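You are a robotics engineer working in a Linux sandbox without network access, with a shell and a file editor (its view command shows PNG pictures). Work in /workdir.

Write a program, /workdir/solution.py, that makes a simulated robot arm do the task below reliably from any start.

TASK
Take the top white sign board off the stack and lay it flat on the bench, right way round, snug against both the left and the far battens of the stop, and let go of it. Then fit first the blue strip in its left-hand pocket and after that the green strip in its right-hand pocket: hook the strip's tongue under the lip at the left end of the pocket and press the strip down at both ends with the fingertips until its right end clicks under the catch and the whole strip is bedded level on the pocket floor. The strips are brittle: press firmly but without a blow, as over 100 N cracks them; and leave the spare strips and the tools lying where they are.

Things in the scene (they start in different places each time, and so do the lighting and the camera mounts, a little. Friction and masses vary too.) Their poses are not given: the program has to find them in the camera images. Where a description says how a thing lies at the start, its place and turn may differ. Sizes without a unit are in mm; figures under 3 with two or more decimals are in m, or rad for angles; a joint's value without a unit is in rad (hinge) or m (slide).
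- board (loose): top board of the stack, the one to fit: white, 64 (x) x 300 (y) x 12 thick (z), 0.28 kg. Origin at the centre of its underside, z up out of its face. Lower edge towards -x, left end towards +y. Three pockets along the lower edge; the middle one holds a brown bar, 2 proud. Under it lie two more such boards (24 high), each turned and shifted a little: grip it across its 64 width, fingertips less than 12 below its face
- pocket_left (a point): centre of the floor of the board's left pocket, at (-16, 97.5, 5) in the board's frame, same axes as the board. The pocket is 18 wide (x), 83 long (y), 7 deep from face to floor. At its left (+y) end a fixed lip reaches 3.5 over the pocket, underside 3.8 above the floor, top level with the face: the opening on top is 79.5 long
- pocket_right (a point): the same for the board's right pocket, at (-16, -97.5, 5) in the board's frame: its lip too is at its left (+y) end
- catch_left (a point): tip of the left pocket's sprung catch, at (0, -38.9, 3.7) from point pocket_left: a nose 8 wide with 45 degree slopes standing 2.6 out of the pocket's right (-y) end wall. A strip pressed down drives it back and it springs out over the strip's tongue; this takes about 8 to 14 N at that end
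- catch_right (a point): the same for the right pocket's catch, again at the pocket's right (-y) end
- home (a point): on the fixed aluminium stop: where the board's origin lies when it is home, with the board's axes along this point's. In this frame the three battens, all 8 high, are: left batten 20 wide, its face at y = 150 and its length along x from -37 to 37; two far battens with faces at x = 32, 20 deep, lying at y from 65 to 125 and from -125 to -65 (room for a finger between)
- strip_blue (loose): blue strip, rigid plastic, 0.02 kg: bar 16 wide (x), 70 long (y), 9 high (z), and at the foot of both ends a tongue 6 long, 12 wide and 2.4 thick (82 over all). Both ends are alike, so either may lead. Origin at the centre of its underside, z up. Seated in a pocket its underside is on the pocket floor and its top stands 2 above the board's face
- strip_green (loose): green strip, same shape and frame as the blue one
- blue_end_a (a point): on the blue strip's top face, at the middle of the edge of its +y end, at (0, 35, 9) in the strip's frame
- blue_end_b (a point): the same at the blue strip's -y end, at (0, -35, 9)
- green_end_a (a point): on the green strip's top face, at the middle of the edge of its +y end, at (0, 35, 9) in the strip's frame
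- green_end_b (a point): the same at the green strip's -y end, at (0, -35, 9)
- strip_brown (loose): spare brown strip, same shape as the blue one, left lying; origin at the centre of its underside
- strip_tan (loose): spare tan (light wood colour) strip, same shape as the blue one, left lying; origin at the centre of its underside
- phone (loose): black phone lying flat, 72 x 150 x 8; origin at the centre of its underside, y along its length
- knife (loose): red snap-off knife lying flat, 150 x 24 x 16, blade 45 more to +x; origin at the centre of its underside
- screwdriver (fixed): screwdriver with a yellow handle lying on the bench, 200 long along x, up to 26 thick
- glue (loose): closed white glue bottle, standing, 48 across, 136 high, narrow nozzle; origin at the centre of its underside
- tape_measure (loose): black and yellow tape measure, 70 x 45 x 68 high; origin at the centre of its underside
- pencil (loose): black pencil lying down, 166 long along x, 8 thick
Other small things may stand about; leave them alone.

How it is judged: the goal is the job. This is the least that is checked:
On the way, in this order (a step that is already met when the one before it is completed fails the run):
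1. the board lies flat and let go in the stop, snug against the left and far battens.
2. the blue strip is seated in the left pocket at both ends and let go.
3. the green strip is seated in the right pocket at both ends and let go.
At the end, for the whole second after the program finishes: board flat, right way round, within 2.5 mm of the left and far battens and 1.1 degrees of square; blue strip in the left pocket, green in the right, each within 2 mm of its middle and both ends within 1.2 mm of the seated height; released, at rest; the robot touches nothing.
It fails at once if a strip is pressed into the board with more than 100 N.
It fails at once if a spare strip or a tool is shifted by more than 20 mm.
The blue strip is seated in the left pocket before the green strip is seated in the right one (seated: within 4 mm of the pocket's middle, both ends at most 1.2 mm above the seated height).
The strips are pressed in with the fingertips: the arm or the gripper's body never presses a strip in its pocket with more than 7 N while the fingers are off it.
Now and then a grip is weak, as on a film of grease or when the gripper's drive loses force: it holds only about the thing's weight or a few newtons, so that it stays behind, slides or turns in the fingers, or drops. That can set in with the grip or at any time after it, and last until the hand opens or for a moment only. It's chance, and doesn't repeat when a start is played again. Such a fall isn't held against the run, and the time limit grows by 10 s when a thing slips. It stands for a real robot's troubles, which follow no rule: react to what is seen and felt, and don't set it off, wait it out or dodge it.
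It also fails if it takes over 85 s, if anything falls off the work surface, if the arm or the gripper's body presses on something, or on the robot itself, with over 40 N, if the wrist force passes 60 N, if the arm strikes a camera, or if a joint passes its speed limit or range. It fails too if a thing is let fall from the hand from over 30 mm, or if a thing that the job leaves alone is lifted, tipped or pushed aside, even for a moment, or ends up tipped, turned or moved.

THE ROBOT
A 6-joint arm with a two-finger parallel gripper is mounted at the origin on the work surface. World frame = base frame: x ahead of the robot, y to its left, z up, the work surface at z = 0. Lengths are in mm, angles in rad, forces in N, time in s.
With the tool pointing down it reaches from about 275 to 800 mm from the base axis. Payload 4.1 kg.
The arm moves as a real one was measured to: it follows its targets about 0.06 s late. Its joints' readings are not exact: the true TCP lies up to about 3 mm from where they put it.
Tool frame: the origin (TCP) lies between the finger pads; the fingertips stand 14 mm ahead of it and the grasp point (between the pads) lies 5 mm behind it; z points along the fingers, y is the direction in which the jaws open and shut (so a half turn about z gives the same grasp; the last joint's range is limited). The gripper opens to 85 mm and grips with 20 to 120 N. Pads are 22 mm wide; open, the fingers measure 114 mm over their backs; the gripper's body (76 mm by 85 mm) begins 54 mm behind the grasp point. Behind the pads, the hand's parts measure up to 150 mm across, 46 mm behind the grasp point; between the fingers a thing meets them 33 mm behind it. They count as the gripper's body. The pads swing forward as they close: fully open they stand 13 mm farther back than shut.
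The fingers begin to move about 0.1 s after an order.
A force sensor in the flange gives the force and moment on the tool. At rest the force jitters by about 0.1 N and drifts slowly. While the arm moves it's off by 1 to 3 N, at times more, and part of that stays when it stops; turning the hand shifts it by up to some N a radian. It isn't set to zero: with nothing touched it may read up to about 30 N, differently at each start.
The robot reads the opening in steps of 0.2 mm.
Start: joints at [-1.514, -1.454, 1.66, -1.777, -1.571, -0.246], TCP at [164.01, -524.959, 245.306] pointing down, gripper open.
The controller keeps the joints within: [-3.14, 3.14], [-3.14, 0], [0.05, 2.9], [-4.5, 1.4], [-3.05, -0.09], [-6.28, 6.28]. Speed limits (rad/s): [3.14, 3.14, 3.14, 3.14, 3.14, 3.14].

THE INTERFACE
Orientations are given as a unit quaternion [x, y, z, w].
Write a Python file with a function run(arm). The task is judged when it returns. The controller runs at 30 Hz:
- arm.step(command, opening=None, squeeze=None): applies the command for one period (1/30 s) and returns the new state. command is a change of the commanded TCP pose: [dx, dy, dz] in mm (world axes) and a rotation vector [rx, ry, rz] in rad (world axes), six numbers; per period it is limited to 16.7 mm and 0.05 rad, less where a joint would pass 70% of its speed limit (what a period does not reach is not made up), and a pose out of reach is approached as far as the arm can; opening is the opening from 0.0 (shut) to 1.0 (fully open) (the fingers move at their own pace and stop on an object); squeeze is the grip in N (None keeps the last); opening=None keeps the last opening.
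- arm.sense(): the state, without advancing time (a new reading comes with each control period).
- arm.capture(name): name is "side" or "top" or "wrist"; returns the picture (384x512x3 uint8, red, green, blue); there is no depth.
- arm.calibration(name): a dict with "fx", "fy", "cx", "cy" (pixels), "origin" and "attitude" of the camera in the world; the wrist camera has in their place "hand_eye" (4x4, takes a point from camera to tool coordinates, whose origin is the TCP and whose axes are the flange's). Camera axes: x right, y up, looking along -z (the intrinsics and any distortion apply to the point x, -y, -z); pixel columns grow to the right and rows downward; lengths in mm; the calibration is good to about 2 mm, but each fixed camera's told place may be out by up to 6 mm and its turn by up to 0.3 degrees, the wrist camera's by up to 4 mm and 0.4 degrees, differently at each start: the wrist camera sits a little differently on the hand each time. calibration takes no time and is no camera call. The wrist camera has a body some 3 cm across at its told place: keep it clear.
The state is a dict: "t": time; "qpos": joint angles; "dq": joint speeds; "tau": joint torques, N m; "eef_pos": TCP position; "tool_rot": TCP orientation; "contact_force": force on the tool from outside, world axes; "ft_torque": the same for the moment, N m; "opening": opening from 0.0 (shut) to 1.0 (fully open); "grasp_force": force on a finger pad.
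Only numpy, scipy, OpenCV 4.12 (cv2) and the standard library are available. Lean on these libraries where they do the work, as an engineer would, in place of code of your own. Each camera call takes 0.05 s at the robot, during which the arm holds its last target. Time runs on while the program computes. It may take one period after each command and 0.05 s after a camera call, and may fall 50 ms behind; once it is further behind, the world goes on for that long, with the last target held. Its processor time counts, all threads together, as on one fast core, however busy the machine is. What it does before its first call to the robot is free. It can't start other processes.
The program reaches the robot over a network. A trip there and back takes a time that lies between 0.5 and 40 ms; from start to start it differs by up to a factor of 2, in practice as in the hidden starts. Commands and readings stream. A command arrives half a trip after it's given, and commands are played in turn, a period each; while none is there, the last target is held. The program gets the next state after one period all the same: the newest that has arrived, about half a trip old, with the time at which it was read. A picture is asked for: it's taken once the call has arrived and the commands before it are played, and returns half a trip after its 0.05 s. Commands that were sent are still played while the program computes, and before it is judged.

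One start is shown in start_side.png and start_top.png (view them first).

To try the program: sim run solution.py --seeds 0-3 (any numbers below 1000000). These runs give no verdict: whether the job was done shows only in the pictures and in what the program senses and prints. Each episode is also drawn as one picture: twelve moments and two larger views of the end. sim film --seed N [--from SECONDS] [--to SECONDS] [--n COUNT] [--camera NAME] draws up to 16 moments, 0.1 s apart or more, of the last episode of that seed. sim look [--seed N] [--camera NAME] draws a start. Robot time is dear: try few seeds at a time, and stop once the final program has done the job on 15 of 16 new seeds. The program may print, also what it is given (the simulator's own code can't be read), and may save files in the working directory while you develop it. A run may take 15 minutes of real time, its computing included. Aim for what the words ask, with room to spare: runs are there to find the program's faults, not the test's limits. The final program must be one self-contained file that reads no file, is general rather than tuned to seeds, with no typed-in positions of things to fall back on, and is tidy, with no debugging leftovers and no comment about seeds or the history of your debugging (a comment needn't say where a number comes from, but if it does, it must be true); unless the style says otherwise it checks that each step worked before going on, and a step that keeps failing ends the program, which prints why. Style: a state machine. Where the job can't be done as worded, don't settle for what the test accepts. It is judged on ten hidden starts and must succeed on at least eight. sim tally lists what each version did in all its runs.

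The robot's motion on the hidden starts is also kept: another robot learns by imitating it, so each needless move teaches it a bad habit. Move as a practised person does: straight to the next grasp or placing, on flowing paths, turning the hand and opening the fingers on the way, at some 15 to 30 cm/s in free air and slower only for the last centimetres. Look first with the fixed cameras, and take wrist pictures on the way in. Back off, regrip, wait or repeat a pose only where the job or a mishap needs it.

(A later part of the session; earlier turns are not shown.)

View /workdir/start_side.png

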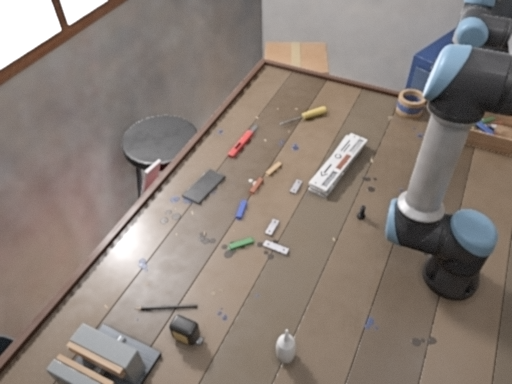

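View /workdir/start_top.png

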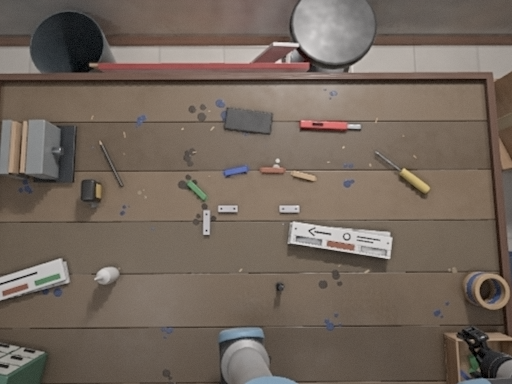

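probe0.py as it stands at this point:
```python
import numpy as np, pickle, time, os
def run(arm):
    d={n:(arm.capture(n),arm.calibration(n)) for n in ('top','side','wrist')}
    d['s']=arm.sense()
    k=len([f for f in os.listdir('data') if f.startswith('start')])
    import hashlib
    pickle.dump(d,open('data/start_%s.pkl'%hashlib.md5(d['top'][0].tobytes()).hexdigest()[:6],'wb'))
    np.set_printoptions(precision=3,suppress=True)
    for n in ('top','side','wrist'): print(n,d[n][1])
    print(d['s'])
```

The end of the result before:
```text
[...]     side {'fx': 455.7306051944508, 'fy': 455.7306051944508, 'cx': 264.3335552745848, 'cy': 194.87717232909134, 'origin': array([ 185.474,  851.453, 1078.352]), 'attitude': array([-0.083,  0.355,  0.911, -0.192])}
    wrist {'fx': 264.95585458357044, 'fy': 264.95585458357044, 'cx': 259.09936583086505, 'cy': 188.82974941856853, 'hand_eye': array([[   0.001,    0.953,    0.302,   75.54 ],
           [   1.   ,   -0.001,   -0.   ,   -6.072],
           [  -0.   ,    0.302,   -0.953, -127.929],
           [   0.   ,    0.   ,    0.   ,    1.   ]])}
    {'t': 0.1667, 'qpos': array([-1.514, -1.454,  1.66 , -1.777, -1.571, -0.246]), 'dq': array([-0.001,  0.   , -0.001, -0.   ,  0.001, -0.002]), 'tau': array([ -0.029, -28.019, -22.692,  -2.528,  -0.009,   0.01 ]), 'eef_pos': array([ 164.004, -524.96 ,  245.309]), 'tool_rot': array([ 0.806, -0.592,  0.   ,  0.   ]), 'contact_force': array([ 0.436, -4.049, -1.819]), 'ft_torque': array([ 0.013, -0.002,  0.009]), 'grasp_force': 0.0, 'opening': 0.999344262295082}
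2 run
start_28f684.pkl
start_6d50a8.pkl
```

```bash
cd /workdir; sed -i '/print/d' probe0.py; sim run probe0.py --seeds 2-15 | grep -c ran; cat > be.py <<'E'
import numpy as np,cv2,pickle,glob
from scipy.spatial.transform import Rotation as R
def proj(c,P):
    q=(P-c['origin'])@R.from_quat(c['attitude']).as_matrix()
    return np.stack([c['cx']+c['fx']*q[...,0]/-q[...,2],c['cy']+c['fy']*q[...,1]/q[...,2]],-1)
L=[]
for f in sorted(glob.glob('data/start*'),key=__import__('os').path.getmtime):
    d=pickle.load(open(f,'rb'));im,c=d['top']
    X,Y=np.meshgrid(np.arange(800,200,-2.),np.arange(500,-500,-2.),indexing='ij')
    uv=proj(c,np.stack([X,Y,X*0+8],-1)).astype('f4')
    L.append(cv2.remap(im,uv[...,0],uv[...,1],cv2.INTER_CUBIC)[...,::-1])
cv2.imwrite('pics/z.png',np.vstack([np.hstack(L[i:i+4]) for i in (0,4,8,12)]))
E
python3 be.py
```

View /workdir/pics/z.png

```text
14
```

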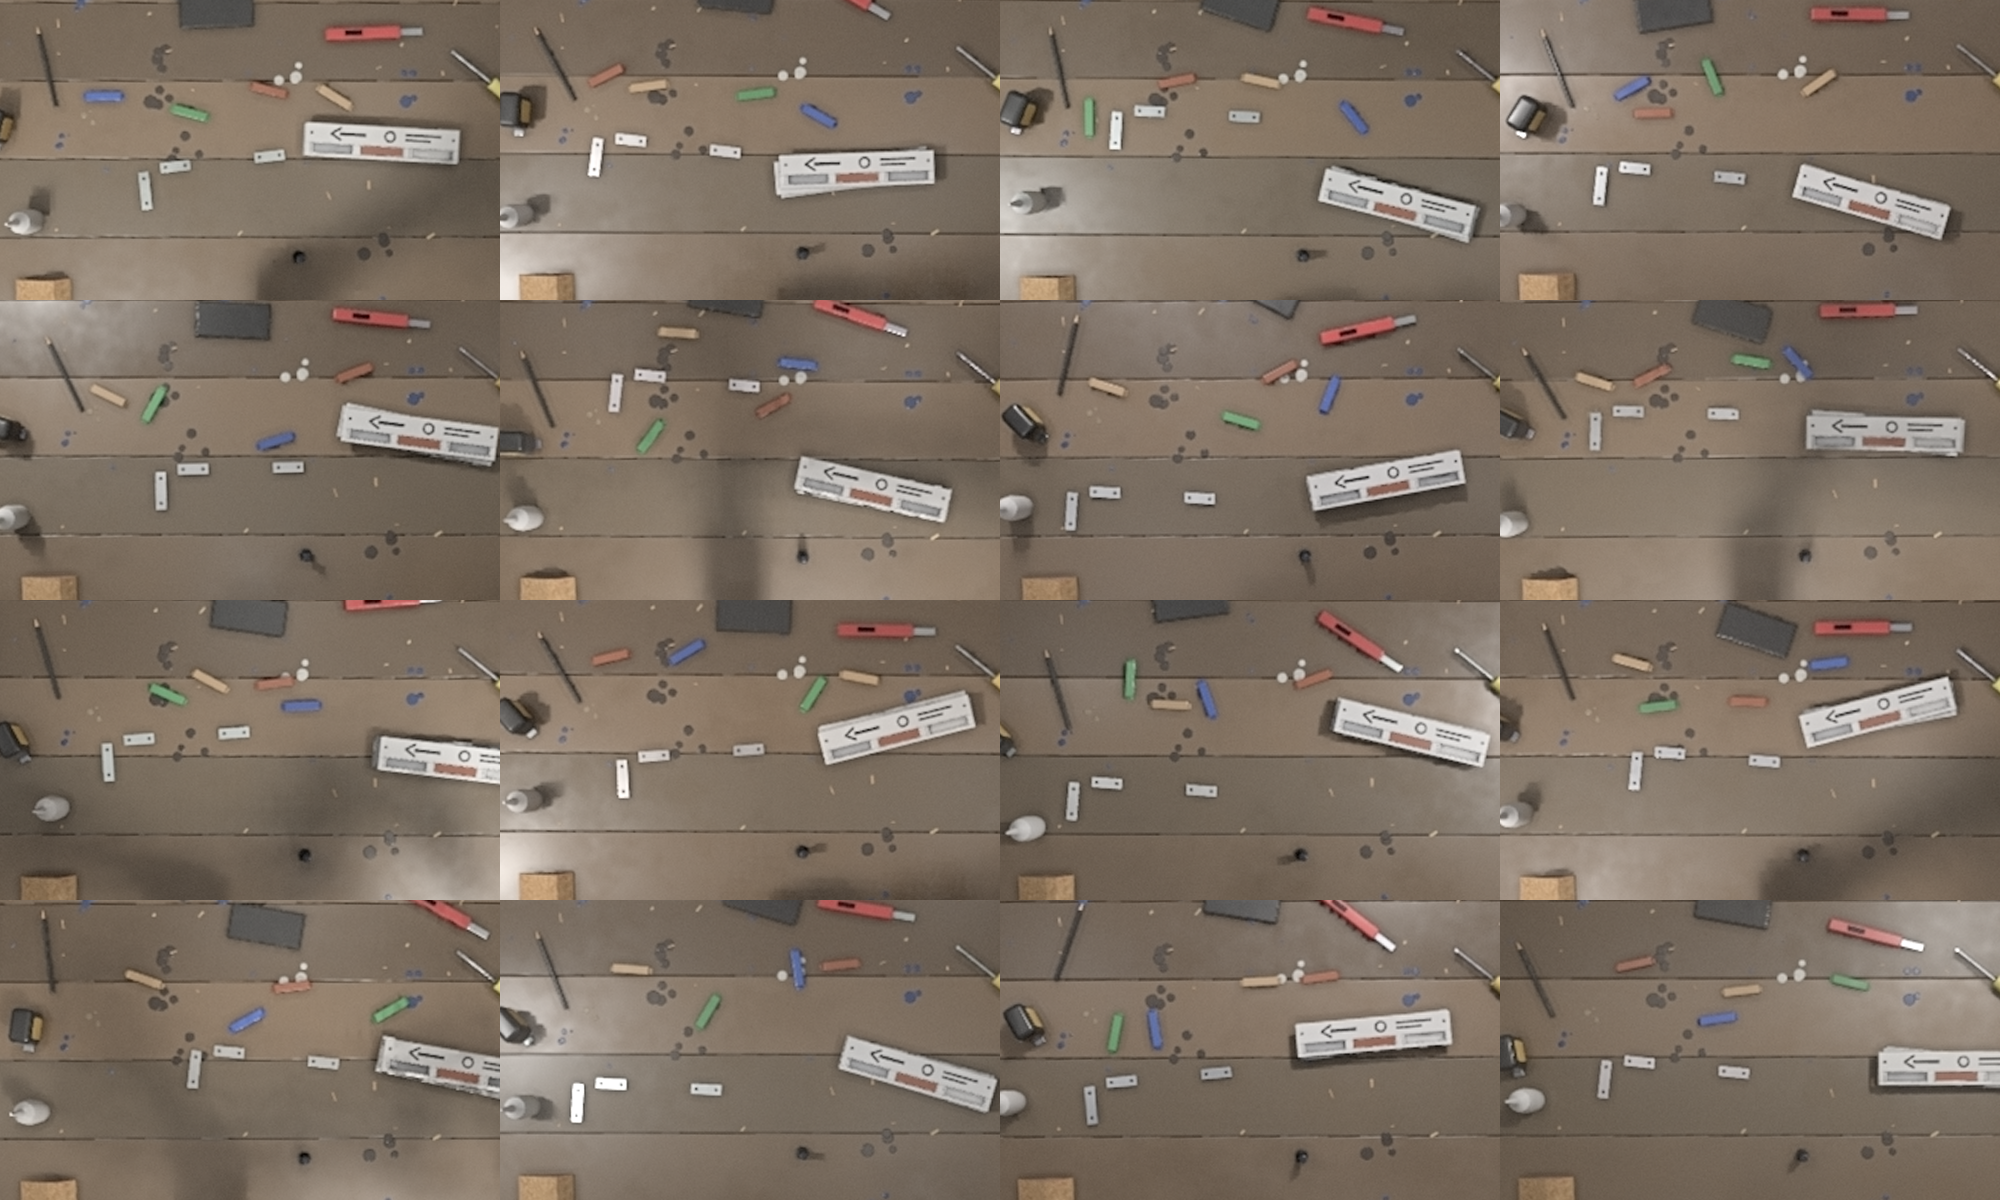

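```bash
cd /workdir; cat > lib.py <<'E'
import numpy as np, cv2
from scipy.spatial.transform import Rotation as Rot
from scipy.optimize import least_squares
cv2.setNumThreads(1)
DT=1/30
def rz(a): return Rot.from_euler('z',a).as_matrix()
def pose(p,R=np.eye(3)):
    T=np.eye(4);T[:3,:3]=R;T[:3,3]=p;return T
def flat(x,y,z,yaw): return pose([x,y,z],rz(yaw))
def apply(T,P): return np.asarray(P,float)@T[:3,:3].T+T[:3,3]
def yaw_of(T): return np.arctan2(-T[0,1],T[1,1])
inv=np.linalg.inv
class View:
    def __init__(s,im,cal,T): s.image=im;s.cal=cal;s.T=T
    def project(s,P):
        q=(P-s.T[:3,3])@s.T[:3,:3];c=s.cal;d=np.maximum(-q[...,2],1.)
        return np.stack([c['cx']+c['fx']*q[...,0]/d,c['cy']-c['fy']*q[...,1]/d],-1)
    def plan(s,centre,half,z,res):
        X,Y=np.meshgrid(centre[0]+np.arange(-half[0],half[0],res),centre[1]+np.arange(-half[1],half[1],res))
        P=np.stack([X,Y,X*0+z],-1);uv=s.project(P).astype('f4')
        return cv2.remap(s.image,uv,None,cv2.INTER_LINEAR).astype('f4'),P
def fixed(im,c): return View(im,c,pose(c['origin'],Rot.from_quat(c['attitude']).as_matrix()))
def blobs(mask,P,res,amin,amax):
    n,lab,st,_=cv2.connectedComponentsWithStats(mask.astype('u1'))
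    for i in range(1,n):
        if amin<st[i,4]*res*res<amax:
            x,y,w,h=st[i,:4];q=P[y:y+h,x:x+w][lab[y:y+h,x:x+w]==i][:,:2]
            ev,V=np.linalg.eigh(np.cov(q.T));ax=V[:,1]*np.sign(V[1,1] or 1)
            yield q.mean(0),np.arctan2(-ax[0],ax[1]),np.sqrt(12*ev[1]),np.sqrt(12*ev[0])
def tint(im,c):
    r,g,b=im[...,0],im[...,1],im[...,2]
    v={'blue':b-np.maximum(r,g),'green':g-np.maximum(r,b),'brown':r-2*g+b+0*r}[c]
    return v/(r+g+b+30)*3
def find_strip(v,c,centre=(520,0),half=(290,560),res=2.):
    im,P=v.plan(centre,half,7,res);t=tint(im,c)
    out=[]
    for th in (.1,.18,.28):
        for m,a,l,w in blobs(t>th,P,res,500,2600):
            out.append((abs(l-78)/10+abs(w-17)/4,m,a,l,w,th))
    return sorted(out,key=lambda o:o[0])
def find_board(v,z,centre=(520,0),half=(290,620),res=2.):
    im,P=v.plan(centre,half,z,res);w=im.min(2);out=[]
    for m,a,l,wd in blobs(tint(im,'brown')>.15,P,res,600,2200):
        for yaw in (a,a+np.pi):
            T=flat(*m,z,yaw)@pose([16,0,0])
            g=np.array([[x,y,0] for x in (2,14,26) for y in range(-135,136,10)],float)
            uv=v.project(apply(T,g)).astype('f4')[None]
            s=cv2.remap(v.image,uv,None,cv2.INTER_LINEAR)[0].min(1)
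            out.append((np.mean(s),T,l,wd))
    return sorted(out,key=lambda o:-o[0])
BATTENS=[(0,160,37,10),(42,95,10,30),(42,-95,10,30)]
def find_stop(v,centre=(520,0),half=(290,560),res=2.):
    im,P=v.plan(centre,half,8,res);w=im.min(2)
    hat=cv2.morphologyEx(cv2.morphologyEx(w,cv2.MORPH_CLOSE,np.ones((4,4))),cv2.MORPH_TOPHAT,np.ones((17,17)))
    hat=np.minimum(hat,60)
    B=[b for th in (25,45) for b in blobs(hat>th,P,res,700,2200) if 50<b[2]<90 and 13<b[3]<30]
    out=[]
    for a in B:
        for b in B:
            d=a[0]-b[0]
            if abs(np.hypot(*d)-190)>8: continue
            T=flat(*(a[0]+b[0])/2,0,np.arctan2(-d[0],d[1]))@pose([-42,0,0])
            e=min(np.hypot(*(c[0]-apply(T,[0,160,0])[:2])) for c in B)
            out.append((e+abs(np.hypot(*d)-190),T))
    return sorted(out,key=lambda o:o[0])
E
cat > t1.py <<'E'
from lib import *
import pickle,glob,os,time
np.set_printoptions(precision=1,suppress=True)
for f in sorted(glob.glob('data/start*'),key=os.path.getmtime):
    d=pickle.load(open(f,'rb'));v=fixed(*d['top']);t=time.time()
    b=find_board(v,38);s=find_stop(v);print(f)
    print('  board',[round(x[0]) for x in b[:3]],b[0][1][:2,3],np.degrees(yaw_of(b[0][1])).round(1),np.array(b[0][2:]),' stop',[(round(x[0],1),x[1][:2,3],np.degrees(yaw_of(x[1])).round(1)) for x in s[:1]])
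    for c in('blue','green'): print('  ',c,[(round(float(o[0]),1),o[1],np.array(o[3:5]),o[5]) for o in find_strip(v,c)[:4]])
print(time.time()-t)
E
python3 t1.py
```

```text
data/start_6d50a8.pkl
  board [188, 110, 107] [ 512.4 -257.9] -2.5 [65.6  9.5]  stop [(np.float64(1.8), array([438.3,  54. ]), np.float64(6.3))]
   blue [(1.0, array([608.9, 293.9]), array([72.3, 18.9]), 0.18), (1.5, array([608.4, 293.6]), array([74.7, 21.5]), 0.1), (2.2, array([609. , 294.6]), array([66.8, 12.5]), 0.28)]
   green [(1.2, array([575.8, 121.2]), array([72.2, 19.6]), 0.1), (1.8, array([576.5, 120.9]), array([65.5, 14.9]), 0.18)]
data/start_28f684.pkl
  board [192, 117, 114] [ 461.7 -206.4] 1.4 [68.5 11.4]  stop [(np.float64(1.1), array([469.8, 152.3]), np.float64(-6.8))]
   blue [(1.3, array([ 569.4, -136.5]), array([70.8, 19.2]), 0.18), (1.5, array([ 569.4, -136.4]), array([73.4, 21.2]), 0.1), (2.0, array([ 570. , -136.2]), array([65.4, 13.9]), 0.28)]
   green [(1.0, array([613. , -11.3]), array([72.6, 18.9]), 0.1), (1.7, array([613.1, -11.1]), array([66.7, 14.6]), 0.18)]
data/start_c47b8a.pkl
  board [187, 110, 104] [ 395.4 -285.5] -14.3 [71.8 11.8]  stop [(np.float64(0.7), array([533. , 111.6]), np.float64(-3.1))]
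   blue [(1.2, array([ 565.6, -207.4]), array([72.3, 19.7]), 0.18), (1.5, array([ 566. , -207.5]), array([67.2, 15.1]), 0.28), (1.6, array([ 566. , -207.1]), array([74.2, 22. ]), 0.1)]
   green [(1.5, array([566.5, 321.9]), array([72.8, 20.9]), 0.1), (1.5, array([567.6, 321.7]), array([64.6, 16.4]), 0.18)]
data/start_047903.pkl
  board [184, 112, 112] [ 397.7 -235.5] -15.7 [75.6 13.5]  stop [(np.float64(1.8), array([415.3, 143.2]), np.float64(-5.7))]
   blue [(1.1, array([624.6, 236.2]), array([70.2, 18.3]), 0.18), (1.4, array([624.9, 236.3]), array([73.7, 20.9]), 0.1), (2.8, array([624.4, 235.2]), array([58.2, 13.5]), 0.28)]
   green [(1.3, array([647.4,  76.2]), array([72.7, 20. ]), 0.1), (1.8, array([647.6,  75.6]), array([67. , 14.1]), 0.18)]
data/start_a897bd.pkl
  board [179, 101, 100] [ 530.5 -330.5] -7.5 [73.4 12.9]  stop [(np.float64(0.6), array([424.7,  21.6]), np.float64(1.1))]
   blue [(0.9, array([518.6, -50.8]), array([70.2, 17.5]), 0.18), (1.1, array([518.7, -50.6]), array([73.6, 19.8]), 0.1), (3.1, array([518.6, -50.2]), array([62.2, 10.9]), 0.28)]
   green [(1.5, array([592.4, 191.3]), array([67. , 18.5]), 0.18), (1.7, array([592.3, 192. ]), array([74.8, 22.5]), 0.1)]
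data/start_ec585c.pkl
  board [179, 121, 99] [ 422.6 -238.8] -13.3 [72.6 12.8]  stop [(np.float64(1.4), array([599.7, 112.4]), np.float64(-6.1))]
   blue [(1.3, array([673.3, -94.6]), array([71.5, 19.5]), 0.18), (1.7, array([673. , -94.9]), array([75. , 22.6]), 0.1), (3.4, array([673.9, -95.7]), array([58.7, 11.1]), 0.28)]
   green [(1.2, array([528.4, 199.1]), array([72.5, 19.7]), 0.1), (1.7, array([528.8, 198.9]), array([66.6, 14.7]), 0.18)]
data/start_d45814.pkl
  board [181, 106, 101] [ 439.8 -266. ] 11.2 [75.3 14.1]  stop [(np.float64(0.6), array([370.5, 201. ]), np.float64(-3.6))]
   blue [(1.0, array([ 612.1, -159.3]), array([74.2, 19.5]), 0.18), (1.2, array([ 611.5, -159.4]), array([70.3, 15.1]), 0.28), (1.3, array([ 612.3, -159.1]), array([76.2, 21.6]), 0.1)]
   green [(1.1, array([558.6,  18.2]), array([66.9, 16.9]), 0.18), (1.5, array([559.3,  18.6]), array([73.4, 21. ]), 0.1)]
data/start_bf9965.pkl
  board [166, 104, 97] [ 532.  -263.1] -1.7 [69.9  9.9]  stop [(np.float64(0.4), array([535.6, 152.1]), np.float64(-1.5))]
   blue [(0.8, array([676.6, -94.7]), array([72.1, 17.8]), 0.18), (1.3, array([676.5, -94.7]), array([75.6, 21.3]), 0.1), (3.2, array([676.4, -94.8]), array([61.6, 10.9]), 0.28)]
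   green [(1.4, array([679.4,  -2.5]), array([66.2, 16.2]), 0.18), (1.7, array([678.6,  -2.9]), array([73.7, 22. ]), 0.1)]
data/start_d5bfd2.pkl
  board [204, 109, 107] [ 476.6 -400.7] -7.0 [71.7 11.7]  stop [(np.float64(0.6), array([488.8, 127. ]), np.float64(3.8))]
   blue [(0.8, array([ 589.8, -102. ]), array([70.3, 16.8]), 0.18), (1.3, array([ 589.7, -102.2]), array([72.7, 20.1]), 0.1), (3.1, array([ 589.7, -100.9]), array([63. , 10.5]), 0.28)]
   green [(2.2, array([612.8, 167.9]), array([64.3, 20.4]), 0.18), (2.2, array([612.5, 166.8]), array([71.4, 23.4]), 0.1)]
data/start_88d3f4.pkl
  board [186, 99, 95] [ 539.4 -286.6] 14.0 [72.6 12.7]  stop [(np.float64(0.8), array([455.1,  98.2]), np.float64(3.7))]
   blue [(1.2, array([697.1, 127.1]), array([72.1, 19.4]), 0.18), (1.4, array([697.1, 127.3]), array([75.5, 21.6]), 0.1), (2.6, array([697.5, 126.2]), array([60.8, 13.6]), 0.28)]
   green [(1.2, array([ 613.2, -126.2]), array([73.9, 20.1]), 0.1), (1.4, array([ 612.7, -126.1]), array([66.9, 15.6]), 0.18)]
data/start_5e998f.pkl
  board [201, 100, 100] [ 533.6 -312.6] -13.3 [65.5 10.5]  stop [(np.float64(0.5), array([387.4, 197.8]), np.float64(-4.6))]
   blue [(1.1, array([601.9,  87.3]), array([72.7, 19.3]), 0.18), (1.3, array([602.4,  87.2]), array([75.8, 21.5]), 0.1), (1.6, array([602.3,  87.9]), array([67.4, 15. ]), 0.28)]
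   green [(1.3, array([643.4, 242.9]), array([65.1, 17. ]), 0.18), (1.6, array([643.6, 241.7]), array([73.5, 21.6]), 0.1)]
data/start_84bab9.pkl
  board [192, 118, 117] [ 573.7 -249. ] 14.4 [71.5 11.7]  stop [(np.float64(0.8), array([446.9,  72.5]), np.float64(-4.9))]
   blue [(1.2, array([ 674.1, -157.1]), array([74.3, 20.3]), 0.18), (1.5, array([ 674.1, -157.1]), array([78.1, 23. ]), 0.1), (1.7, array([ 674.4, -157.3]), array([67.1, 14.6]), 0.28)]
   green [(1.4, array([589.4, 184.6]), array([69.3, 19.2]), 0.1), (2.9, array([589.5, 184.2]), array([59.5, 12.9]), 0.18)]
data/start_d02ef2.pkl
  board [166, 116, 109] [ 464.8 -407.8] -9.8 [73.3 11.9]  stop [(np.float64(0.4), array([446.5, -45. ]), np.float64(-6.4))]
   blue [(0.9, array([559.9,   6.9]), array([73. , 18.7]), 0.18), (1.4, array([559.7,   7.1]), array([74.5, 21.2]), 0.1), (2.1, array([560.1,   7.3]), array([67.6, 12.6]), 0.28)]
   green [(1.2, array([ 581.3, -280.5]), array([75.4, 20.8]), 0.1), (1.2, array([ 581.4, -280.1]), array([69.5, 15.4]), 0.18)]
data/start_06dd27.pkl
  board [178, 99, 90] [ 452.5 -328.3] -16.1 [71.2 11.3]  stop [(np.float64(1.6), array([387.8, 187.9]), np.float64(-3.3))]
   blue [(1.0, array([664.5, -94.4]), array([72.4, 18.8]), 0.18), (1.6, array([664.5, -94.3]), array([75.3, 22.4]), 0.1), (2.4, array([664., -95.]), array([66.7, 11.9]), 0.28)]
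   green [(1.2, array([577.5,  84.7]), array([72.1, 19.5]), 0.1), (2.5, array([577.5,  84.5]), array([64.5, 12.5]), 0.18)]
data/start_4c25d2.pkl
  board [194, 111, 106] [ 531.5 -240.1] 5.2 [74.5 12.9]  stop [(np.float64(0.5), array([406.6, 161.4]), np.float64(5.1))]
   blue [(1.0, array([541.9, 191.5]), array([73.6, 19.1]), 0.18), (1.2, array([543. , 191.5]), array([77. , 21.6]), 0.1), (1.8, array([541.7, 191.7]), array([68.2, 13.7]), 0.28)]
   green [(1.1, array([534.6, 270.4]), array([68.8, 16.4]), 0.18), (1.3, array([535. , 270.4]), array([74.3, 20.9]), 0.1)]
data/start_370307.pkl
  board [187, 104, 102] [ 464.1 -399.6] 0.6 [64.1  9.9]  stop [(np.float64(0.4), array([427.1, 134.2]), np.float64(-6.1))]
   blue [(1.0, array([563.1,  66. ]), array([70.3, 17.9]), 0.18), (1.4, array([563.2,  65.8]), array([73.3, 20.6]), 0.1), (3.2, array([563.1,  66.9]), array([59.4, 11.6]), 0.28)]
   green [(1.1, array([ 636.8, -196.5]), array([68. , 17.6]), 0.1)]
0.08283209800720215
```

```bash
cd /workdir; cat > mot.py <<'E'
import pickle
R0=np.array([[0,-1,0],[-1,0,0],[0,0,-1.]])
W=np.array([1,1,1,220,220.])
def hand_rot(q): return Rot.from_euler('xz',[q[4],q[3]]).as_matrix()
class Robot:
    def __init__(s,arm):
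        s.arm=arm;s.s=arm.sense();H=Rot.from_quat(s.s['tool_rot']).as_matrix()@R0
        s.q=np.r_[s.s['eef_pos'],yaw_of(H),0];s.R=H;s.op=None;s.sq=None;s.log=[];s.pics={};s.tag=''
        s.cal=arm.calibration('wrist')
    def tick(s,q=None):
        q=s.q if q is None else np.array(q,float);R=hand_rot(q)
        s.s=s.arm.step(np.r_[q[:3]-s.q[:3],Rot.from_matrix(R@s.R.T).as_rotvec()],s.op,s.sq);s.q=q;s.R=R
        s.log.append((s.tag,q,s.s))
    def wait(s,t):
        for _ in range(round(t/DT)): s.tick()
    def move(s,*way,speed=260,acc=800,r=30):
        P=np.array([s.q,*way])*W;pts=[P[0]];t=np.linspace(0,1,12)[:,None]
        for a,b,c in zip(P,P[1:],P[2:]):
            u=b+(a-b)*min(.5,r/np.linalg.norm(a-b));v=b+(c-b)*min(.5,r/np.linalg.norm(c-b))
            pts+=list((1-t)**2*u+2*t*(1-t)*b+t*t*v)
        pts=np.array(pts+[P[-1]]);L=np.r_[0,np.cumsum(np.linalg.norm(np.diff(pts,axis=0),axis=1))]
        d=0;v=0
        while d<L[-1]:
            v=min(speed,v+acc*DT,max(np.sqrt(2*acc*(L[-1]-d))-acc*DT/2,8));d=min(d+v*DT,L[-1])
            s.tick(np.array([np.interp(d,L,c) for c in pts.T])/W)
    def touch(s,d,lim,speed,force):
        f0=np.mean([l[2]['contact_force'] for l in s.log[-3:]],0);d=np.array(d,float)
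        for _ in range(int(lim/speed/DT)):
            s.tick(s.q+np.r_[d*speed*DT,0,0])
            if (f0-s.s['contact_force'])@d>force: return True
    def snap(s,name):
        a=s.arm.sense();im=s.arm.capture('wrist');b=s.arm.sense();s.pics[name]=(im,a,b,s.q)
E
cat > e1.py <<'E'
def run(arm):
    top=(arm.capture('top'),arm.calibration('top'));v=fixed(*top);r=Robot(arm);r.snap('start')
    B=find_board(v,38)[0][1];S=find_stop(v)[0][1];bl=find_strip(v,'blue')[0]
    try:
        yb=yaw_of(B);ys=yaw_of(S)
        r.tag='toboard';r.move([*B[:2,3],110,yb,0]);r.snap('b0');r.wait(.4);r.snap('b1')
        r.move([*B[:2,3],75,yb,0]);r.wait(.3);r.snap('b2')
        r.move([*apply(S,[0,-60,0])[:2],75,ys,0]);r.wait(.3);r.snap('s1')
        r.move([*apply(S,[0,60,0])[:2],75,ys,0]);r.wait(.3);r.snap('s2')
        for o in (.75,.38,.19,0):
            r.tag='open';r.op=o;r.move([*S[:2,3],24,ys,0]);r.wait(.7);r.snap('o%g'%o)
            r.tag='touch%g'%o;r.touch([0,0,-1],24,12,6);r.wait(.3);print(o,r.s['opening'],r.s['eef_pos'],r.q,r.s['contact_force'])
        r.op=.4;r.tag='strip';r.move(r.q+[0,0,50,0,0],[*bl[1],60,bl[2],0]);r.wait(.3);r.snap('st')
    finally: pickle.dump(dict(top=top,cal=r.cal,pics=r.pics,log=r.log),open('data/e1.pkl','wb'))
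E
cat lib.py mot.py e1.py > probe1.py; sim run probe1.py --seeds 4
cat > show.py <<'E'
import pickle,sys,cv2,numpy as np
d=pickle.load(open(sys.argv[1],'rb'));L=[]
for k,p in d['pics'].items():
    a=cv2.resize(p[0][...,::-1],(640,480),interpolation=cv2.INTER_CUBIC);cv2.putText(a,k,(5,25),0,.8,(0,255,255),2);L.append(a)
while len(L)%3:L.append(L[0]*0)
cv2.imwrite('pics/z.png',np.vstack([np.hstack(L[i:i+3]) for i in range(0,len(L),3)]))
E
python3 show.py data/e1.pkl
```

View /workdir/pics/z.png

```text
seed 4: ran (19.35 s, 0.05 s of it while the program computed)
  peaks (forces smoothed over 0.04 s; joint_speed as a share of its limit): {'wrist_N': 20.9, 'joint_speed': 0.26}
  printed:
    0.75 0.7501639344262294 [599.83139679 112.35545796   7.90449556] [ 5.99720873e+02  1.12354158e+02  7.20000000e+00 -1.06168211e-01
      0.00000000e+00] [-12.37304864   0.85703976  13.42852114]
    0.38 0.380327868852459 [599.85309491 112.35431774  13.25351855] [ 5.99720873e+02  1.12354158e+02  1.24000000e+01 -1.06168211e-01
      0.00000000e+00] [-14.01598366   0.78793734  15.70798276]
    0.19 0.18885245901639344 [599.79947651 112.33297044  14.23298797] [ 5.99720873e+02  1.12354158e+02  1.36000000e+01 -1.06168211e-01
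      0.00000000e+00] [-12.32935851   1.01054319  11.42601862]
    0 0.0 [599.81995645 112.35459578  13.95036613] [ 5.99720873e+02  1.12354158e+02  1.32000000e+01 -1.06168211e-01
      0.00000000e+00] [-14.75142847   0.67831433  13.79196523]
seed 4 drawn, picture: /workdir/pics/film_17_4.png
1 run
```

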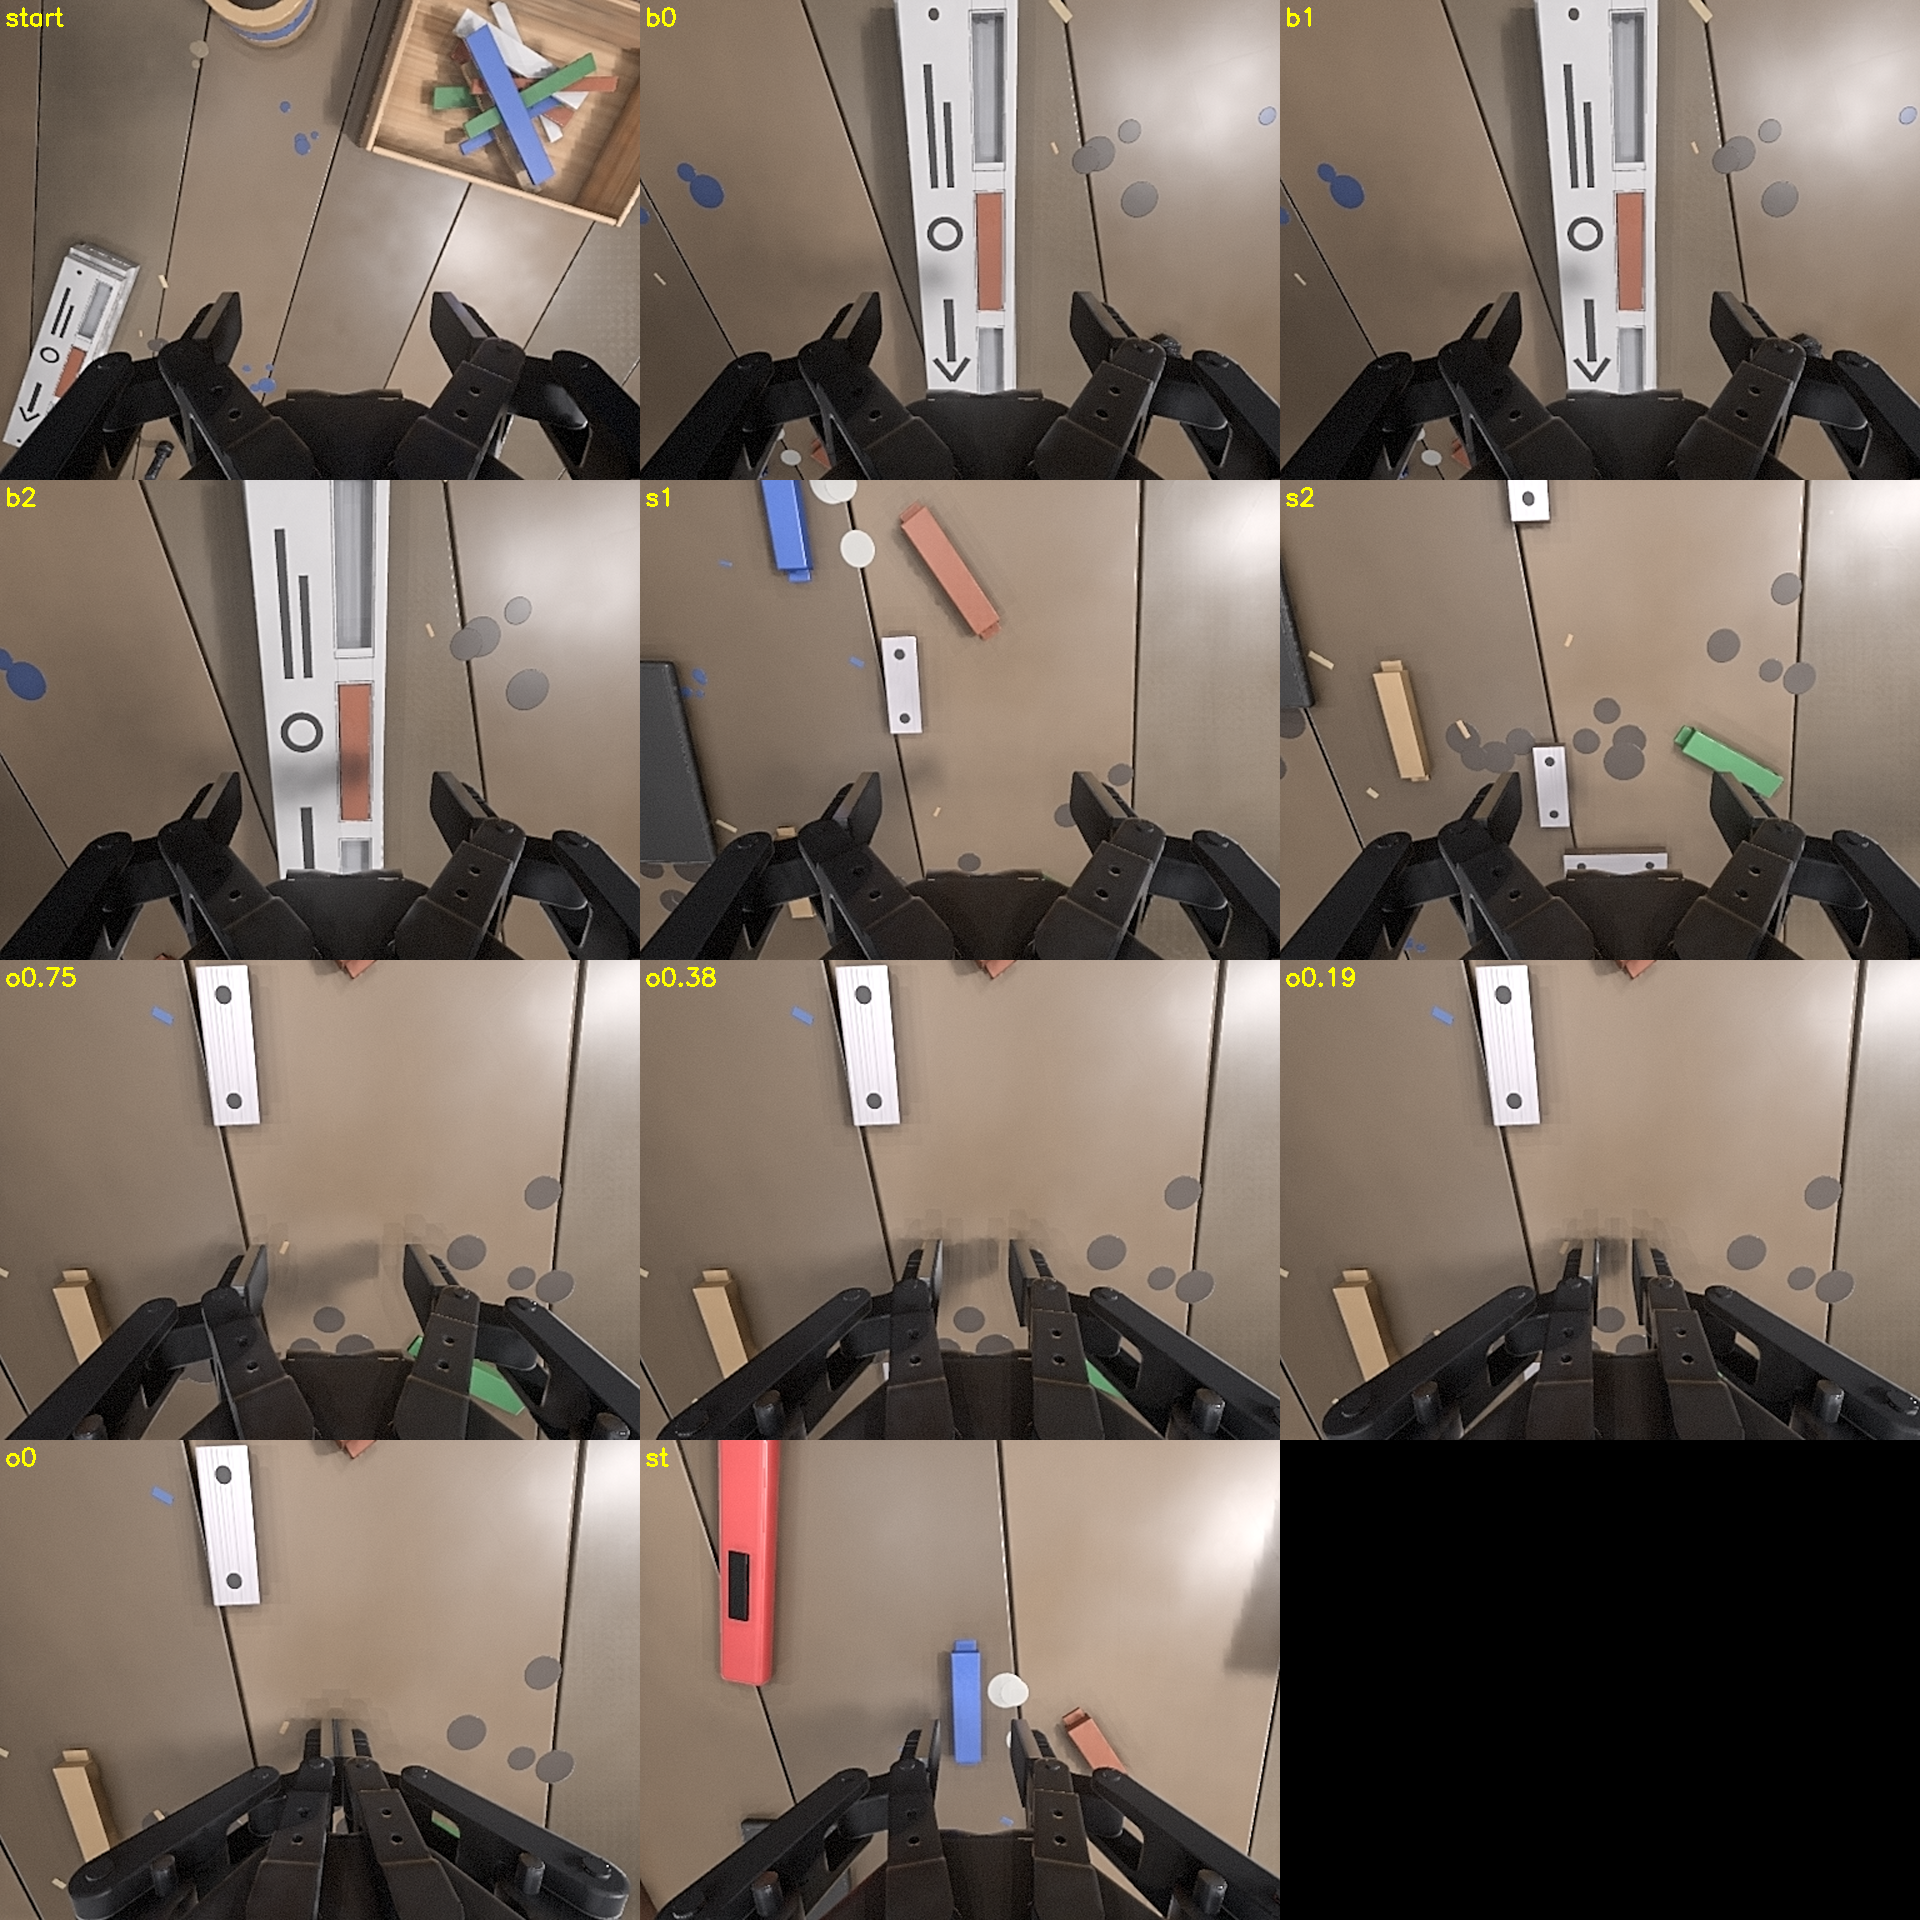

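```bash
cd /workdir; cat > t2.py <<'E'
from lib import *
import pickle
np.set_printoptions(precision=2,suppress=True,linewidth=170)
d=pickle.load(open('data/e1.pkl','rb'))
def wv(k):
    im,a,b,q=d['pics'][k];return View(im,d['cal'],pose(b['eef_pos'],Rot.from_quat(b['tool_rot']).as_matrix())@d['cal']['hand_eye'])
for k,(im,a,b,q) in d['pics'].items(): print(k,a['t'],b['t'],a['eef_pos']-q[:3],b['eef_pos']-q[:3])
B=find_board(fixed(*d['top']),38)[0][1];L=[]
for k in('b1','b2'):
    v=wv(k);T=find_board(v,38,B[:2,3],(100,100),1.)[0][1];print(T[:3,3],np.degrees(yaw_of(T)))
    X,Y=np.meshgrid(np.arange(45,-45,-.2),np.arange(160,-160,-.2),indexing='ij')
    uv=v.project(apply(T,np.stack([X,Y,X*0-2],-1))).astype('f4');L.append(cv2.remap(v.image,uv,None,cv2.INTER_CUBIC)[...,::-1])
cv2.imwrite('pics/z.png',np.vstack(L))
for i,(t,q,s) in enumerate(d['log']):
    if (t=='toboard' and i%4==0 and i<100) or t=='touch0.19': print(t,s['t'],q[:3],s['eef_pos']-q[:3],s['contact_force'],s['ft_torque'])
print([round(s['opening']*85,1) for t,q,s in d['log'] if t=='open'][60:120])
print(min(np.r_[0,1]))
E
python3 t2.py; python3 -c "import matplotlib"
```

View /workdir/pics/z.png

```text
start 0.0583 0.1167 [0. 0. 0.] [ 0.01 -0.02  0.  ]
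b0 2.1333 2.1917 [-0.35 -0.21  0.11] [ 0.05  0.17 -0.1 ]
b1 2.5917 2.65 [-0.01 -0.01 -0.01] [-0.   -0.02 -0.01]
b2 3.3833 3.4417 [-0.01  0.01 -0.02] [ 0.   -0.02  0.  ]
s1 5.375 5.4333 [-0.   -0.   -0.01] [ 0.   -0.02 -0.01]
s2 6.5333 6.5917 [-0.   -0.   -0.01] [ 0.   -0.02 -0.  ]
o0.75 7.925 7.9833 [-0.01 -0.02 -0.  ] [-0.01  0.   -0.02]
o0.38 10.6833 10.7417 [-0.   -0.01 -0.  ] [-0.   -0.01 -0.01]
o0.19 12.9417 13.0 [-0.   -0.   -0.01] [ 0.01 -0.02  0.01]
o0 15.1 15.1583 [-0.   -0.02 -0.01] [-0.02 -0.01 -0.02]
st 17.9917 18.05 [-0.02 -0.02 -0.04] [-0.01 -0.02 -0.02]
[ 427.78 -240.24   38.  ] -11.766751897005813
[ 428.03 -240.07   38.  ] -11.284807067509927
toboard 0.2 [ 164.55 -524.35  245.03] [-0.51 -0.6   0.28] [-5.47 -1.11 -1.44] [-0.08  0.17  0.05]
toboard 0.3333 [ 172.12 -515.98  241.07] [-4.09 -4.55  2.07] [-5.96 -1.54 -1.68] [-0.12  0.22  0.04]
toboard 0.4667 [ 188.33 -498.04  232.59] [-7.61 -8.48  3.9 ] [-5.93 -0.18 -1.07] [-0.12  0.24  0.05]
toboard 0.6 [ 209.4  -474.72  221.56] [-8.62 -9.58  4.45] [-4.92 -0.53 -1.29] [-0.02  0.15  0.04]
toboard 0.7333 [ 230.48 -451.4   210.53] [-8.53 -9.49  4.47] [-5.2  -0.8  -0.93] [-0.02  0.14  0.04]
toboard 0.8667 [ 251.55 -428.08  199.51] [-8.51 -9.48  4.47] [-4.53  1.28 -1.99] [0.01 0.14 0.03]
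toboard 1.0 [ 272.63 -404.76  188.48] [-8.49 -9.49  4.5 ] [-5.32  0.33 -1.84] [0.01 0.15 0.03]
toboard 1.1333 [ 293.7  -381.44  177.45] [-8.5  -9.48  4.48] [-5.34  1.27 -1.32] [0.01 0.16 0.05]
toboard 1.2667 [ 314.78 -358.12  166.42] [-8.5  -9.49  4.48] [-5.26  0.42 -1.45] [0.   0.17 0.05]
toboard 1.4 [ 335.86 -334.8   155.39] [-8.5  -9.49  4.51] [-5.44  0.59 -2.08] [0.   0.19 0.05]
toboard 1.5333 [ 356.93 -311.48  144.37] [-8.5  -9.48  4.46] [-5.97  0.41 -2.02] [0.01 0.18 0.05]
toboard 1.6667 [ 378.01 -288.16  133.34] [-8.51 -9.49  4.47] [-6.31  1.89 -0.7 ] [0.04 0.17 0.05]
toboard 1.8 [ 399.08 -264.84  122.31] [-8.49 -9.52  4.52] [-5.61  0.83 -1.44] [0.01 0.19 0.05]
toboard 1.9333 [ 414.93 -247.3   114.02] [-5.5  -6.01  2.86] [-4.48  1.27 -1.72] [0.12 0.08 0.06]
toboard 2.0667 [ 422.13 -239.33  110.25] [-1.98 -2.02  0.94] [-4.98  2.82 -1.3 ] [0.14 0.09 0.07]
toboard 2.2583 [ 422.61 -238.8   110.  ] [ 0.04  0.09 -0.06] [-5.96  2.32 -1.22] [0.04 0.17 0.06]
toboard 2.3917 [ 422.61 -238.8   110.  ] [ 0.01 -0.01 -0.  ] [-6.15  2.2  -1.16] [0.05 0.2  0.06]
toboard 2.525 [ 422.61 -238.8   110.  ] [ 0.01  0.   -0.02] [-6.4   2.21 -1.01] [0.06 0.18 0.06]
toboard 2.7167 [ 422.61 -238.8   107.33] [ 0.06 -0.07  2.25] [-6.46  2.49 -0.24] [0.06 0.19 0.05]
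toboard 2.85 [ 422.61 -238.8    91.33] [ 0.23 -0.2   8.27] [-5.72  2.23 -0.37] [0.05 0.18 0.05]
toboard 2.9833 [ 422.61 -238.8    76.89] [-0.11  0.08  4.31] [-5.82  2.01 -2.62] [0.03 0.17 0.05]
toboard 3.1167 [ 422.61 -238.8    75.  ] [-0.17  0.13 -0.21] [-5.95  2.21 -1.4 ] [0.06 0.18 0.05]
toboard 3.25 [ 422.61 -238.8    75.  ] [-0.02 -0.01 -0.05] [-5.75  2.18 -1.21] [0.04 0.17 0.05]
toboard 3.3833 [ 422.61 -238.8    75.  ] [-0.01  0.01 -0.02] [-5.43  2.24 -0.92] [0.05 0.16 0.05]
toboard 3.575 [ 427.09 -231.16   75.  ] [-2.6  -4.45 -0.03] [-5.91  0.61 -1.05] [-0.1   0.24  0.05]
touch0.19 13.0333 [599.72 112.35  23.6 ] [ 0.01 -0.02  0.39] [-5.43  1.68 -1.31] [0.03 0.17 0.04]
touch0.19 13.0667 [599.72 112.35  23.2 ] [ 0.03 -0.02  0.62] [-5.43  1.48 -1.22] [0.03 0.16 0.05]
touch0.19 13.1 [599.72 112.35  22.8 ] [ 0.04 -0.03  0.7 ] [-5.48  1.61 -1.43] [0.02 0.16 0.04]
touch0.19 13.1333 [599.72 112.35  22.4 ] [0.03 0.01 0.7 ] [-5.56  1.38 -1.39] [0.03 0.16 0.05]
touch0.19 13.1667 [599.72 112.35  22.  ] [ 0.01 -0.02  0.66] [-5.6   1.64 -1.14] [0.03 0.16 0.05]
touch0.19 13.2 [599.72 112.35  21.6 ] [ 0.   -0.01  0.65] [-5.25  1.85 -0.89] [0.05 0.17 0.05]
touch0.19 13.2333 [599.72 112.35  21.2 ] [ 0.01 -0.    0.66] [-5.45  1.72 -1.01] [0.02 0.16 0.05]
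touch0.19 13.2667 [599.72 112.35  20.8 ] [ 0.01 -0.    0.66] [-5.48  1.6  -0.56] [0.04 0.15 0.04]
touch0.19 13.3 [599.72 112.35  20.4 ] [-0.01 -0.01  0.63] [-5.28  1.63 -0.76] [0.03 0.15 0.05]
touch0.19 13.3333 [599.72 112.35  20.  ] [ 0.01 -0.03  0.63] [-5.76  1.79 -1.03] [0.03 0.17 0.05]
touch0.19 13.3667 [599.72 112.35  19.6 ] [-0.01 -0.    0.61] [-5.56  1.8  -1.08] [0.02 0.16 0.05]
touch0.19 13.4 [599.72 112.35  19.2 ] [-0.03 -0.01  0.61] [-5.58  1.43 -1.06] [0.02 0.17 0.05]
touch0.19 13.4333 [599.72 112.35  18.8 ] [-0.01 -0.01  0.64] [-5.64  2.12 -1.55] [0.04 0.16 0.05]
touch0.19 13.4667 [599.72 112.35  18.4 ] [ 0.01 -0.    0.64] [-5.34  1.38 -1.29] [0.02 0.16 0.05]
touch0.19 13.5 [599.72 112.35  18.  ] [ 0.   -0.01  0.65] [-5.88  1.35 -1.52] [0.02 0.17 0.05]
touch0.19 13.5333 [599.72 112.35  17.6 ] [-0.01 -0.01  0.62] [-5.81  1.4  -1.62] [0.01 0.17 0.05]
touch0.19 13.5667 [599.72 112.35  17.2 ] [ 0.01 -0.01  0.63] [-5.34  1.4  -1.43] [0.02 0.16 0.05]
touch0.19 13.6 [599.72 112.35  16.8 ] [ 0.01 -0.02  0.65] [-5.56  1.52 -1.03] [0.03 0.16 0.05]
touch0.19 13.6333 [599.72 112.35  16.4 ] [ 0.01 -0.    0.65] [-5.51  1.84 -1.11] [0.03 0.17 0.04]
touch0.19 13.6667 [599.72 112.35  16.  ] [-0.   -0.02  0.64] [-5.57  1.88 -0.9 ] [0.04 0.17 0.06]
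touch0.19 13.7 [599.72 112.35  15.6 ] [ 0.   -0.01  0.63] [-5.72  1.84 -1.41] [0.03 0.17 0.05]
touch0.19 13.7333 [599.72 112.35  15.2 ] [ 0.01 -0.01  0.65] [-5.36  1.56 -1.29] [0.03 0.16 0.05]
touch0.19 13.7667 [599.72 112.35  14.8 ] [ 0.01 -0.01  0.65] [-5.92  1.35 -1.6 ] [0.03 0.17 0.05]
touch0.19 13.8 [599.72 112.35  14.4 ] [ 0.01 -0.03  0.65] [-5.3   1.44 -1.38] [0.02 0.16 0.04]
touch0.19 13.8333 [599.72 112.35  14.  ] [-0.   -0.02  0.64] [-5.14  1.57 -1.14] [0.03 0.15 0.05]
touch0.19 13.8667 [599.72 112.35  13.6 ] [ 0.02 -0.04  0.65] [-8.36  1.22  9.6 ] [0.02 1.1  0.05]
touch0.19 13.9 [599.72 112.35  13.6 ] [ 0.07 -0.01  0.56] [-13.85   1.26  15.23] [-0.04  2.53  0.05]
touch0.19 13.9333 [599.72 112.35  13.6 ] [ 0.09 -0.02  0.6 ] [-13.77   1.2   14.15] [-0.1   2.52  0.04]
touch0.19 13.9667 [599.72 112.35  13.6 ] [ 0.07 -0.    0.58] [-12.88   1.    12.45] [-0.11  2.33  0.05]
touch0.19 14.0 [599.72 112.35  13.6 ] [ 0.08 -0.01  0.61] [-12.71   1.07  11.86] [-0.11  2.25  0.04]
touch0.19 14.0333 [599.72 112.35  13.6 ] [ 0.08 -0.01  0.62] [-12.61   0.83  11.59] [-0.11  2.2   0.05]
touch0.19 14.0667 [599.72 112.35  13.6 ] [ 0.09 -0.02  0.63] [-12.38   0.74  11.38] [-0.1   2.18  0.06]
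touch0.19 14.1 [599.72 112.35  13.6 ] [0.08 0.   0.63] [-12.67   0.91  11.36] [-0.09  2.19  0.04]
touch0.19 14.1333 [599.72 112.35  13.6 ] [ 0.08 -0.02  0.61] [-12.59   0.83  11.53] [-0.09  2.18  0.04]
touch0.19 14.1667 [599.72 112.35  13.6 ] [ 0.08 -0.02  0.63] [-12.33   1.01  11.43] [-0.09  2.18  0.04]
[32.3, 32.3, 32.3, 32.3, 32.3, 32.3, 32.3, 32.3, 32.3, 32.3, 32.3, 32.3, 32.3, 29.9, 25.2, 20.3, 16.7, 16.3, 16.1, 16.1, 16.1, 16.1, 16.1, 16.1, 16.1, 16.1, 16.1, 16.1, 16.1, 16.1, 16.1, 16.1, 16.1, 16.1, 16.1, 16.1, 16.1, 16.1, 16.1, 16.1, 16.1, 13.8, 9.1, 4.2, 0.4, 0.0, 0.0, 0.0, 0.0, 0.0, 0.0, 0.0, 0.0, 0.0, 0.0, 0.0, 0.0, 0.0, 0.0, 0.0]
0
Traceback (most recent call last):
  File "<string>", line 1, in <module>
    import matplotlib
ModuleNotFoundError: No module named 'matplotlib'
```

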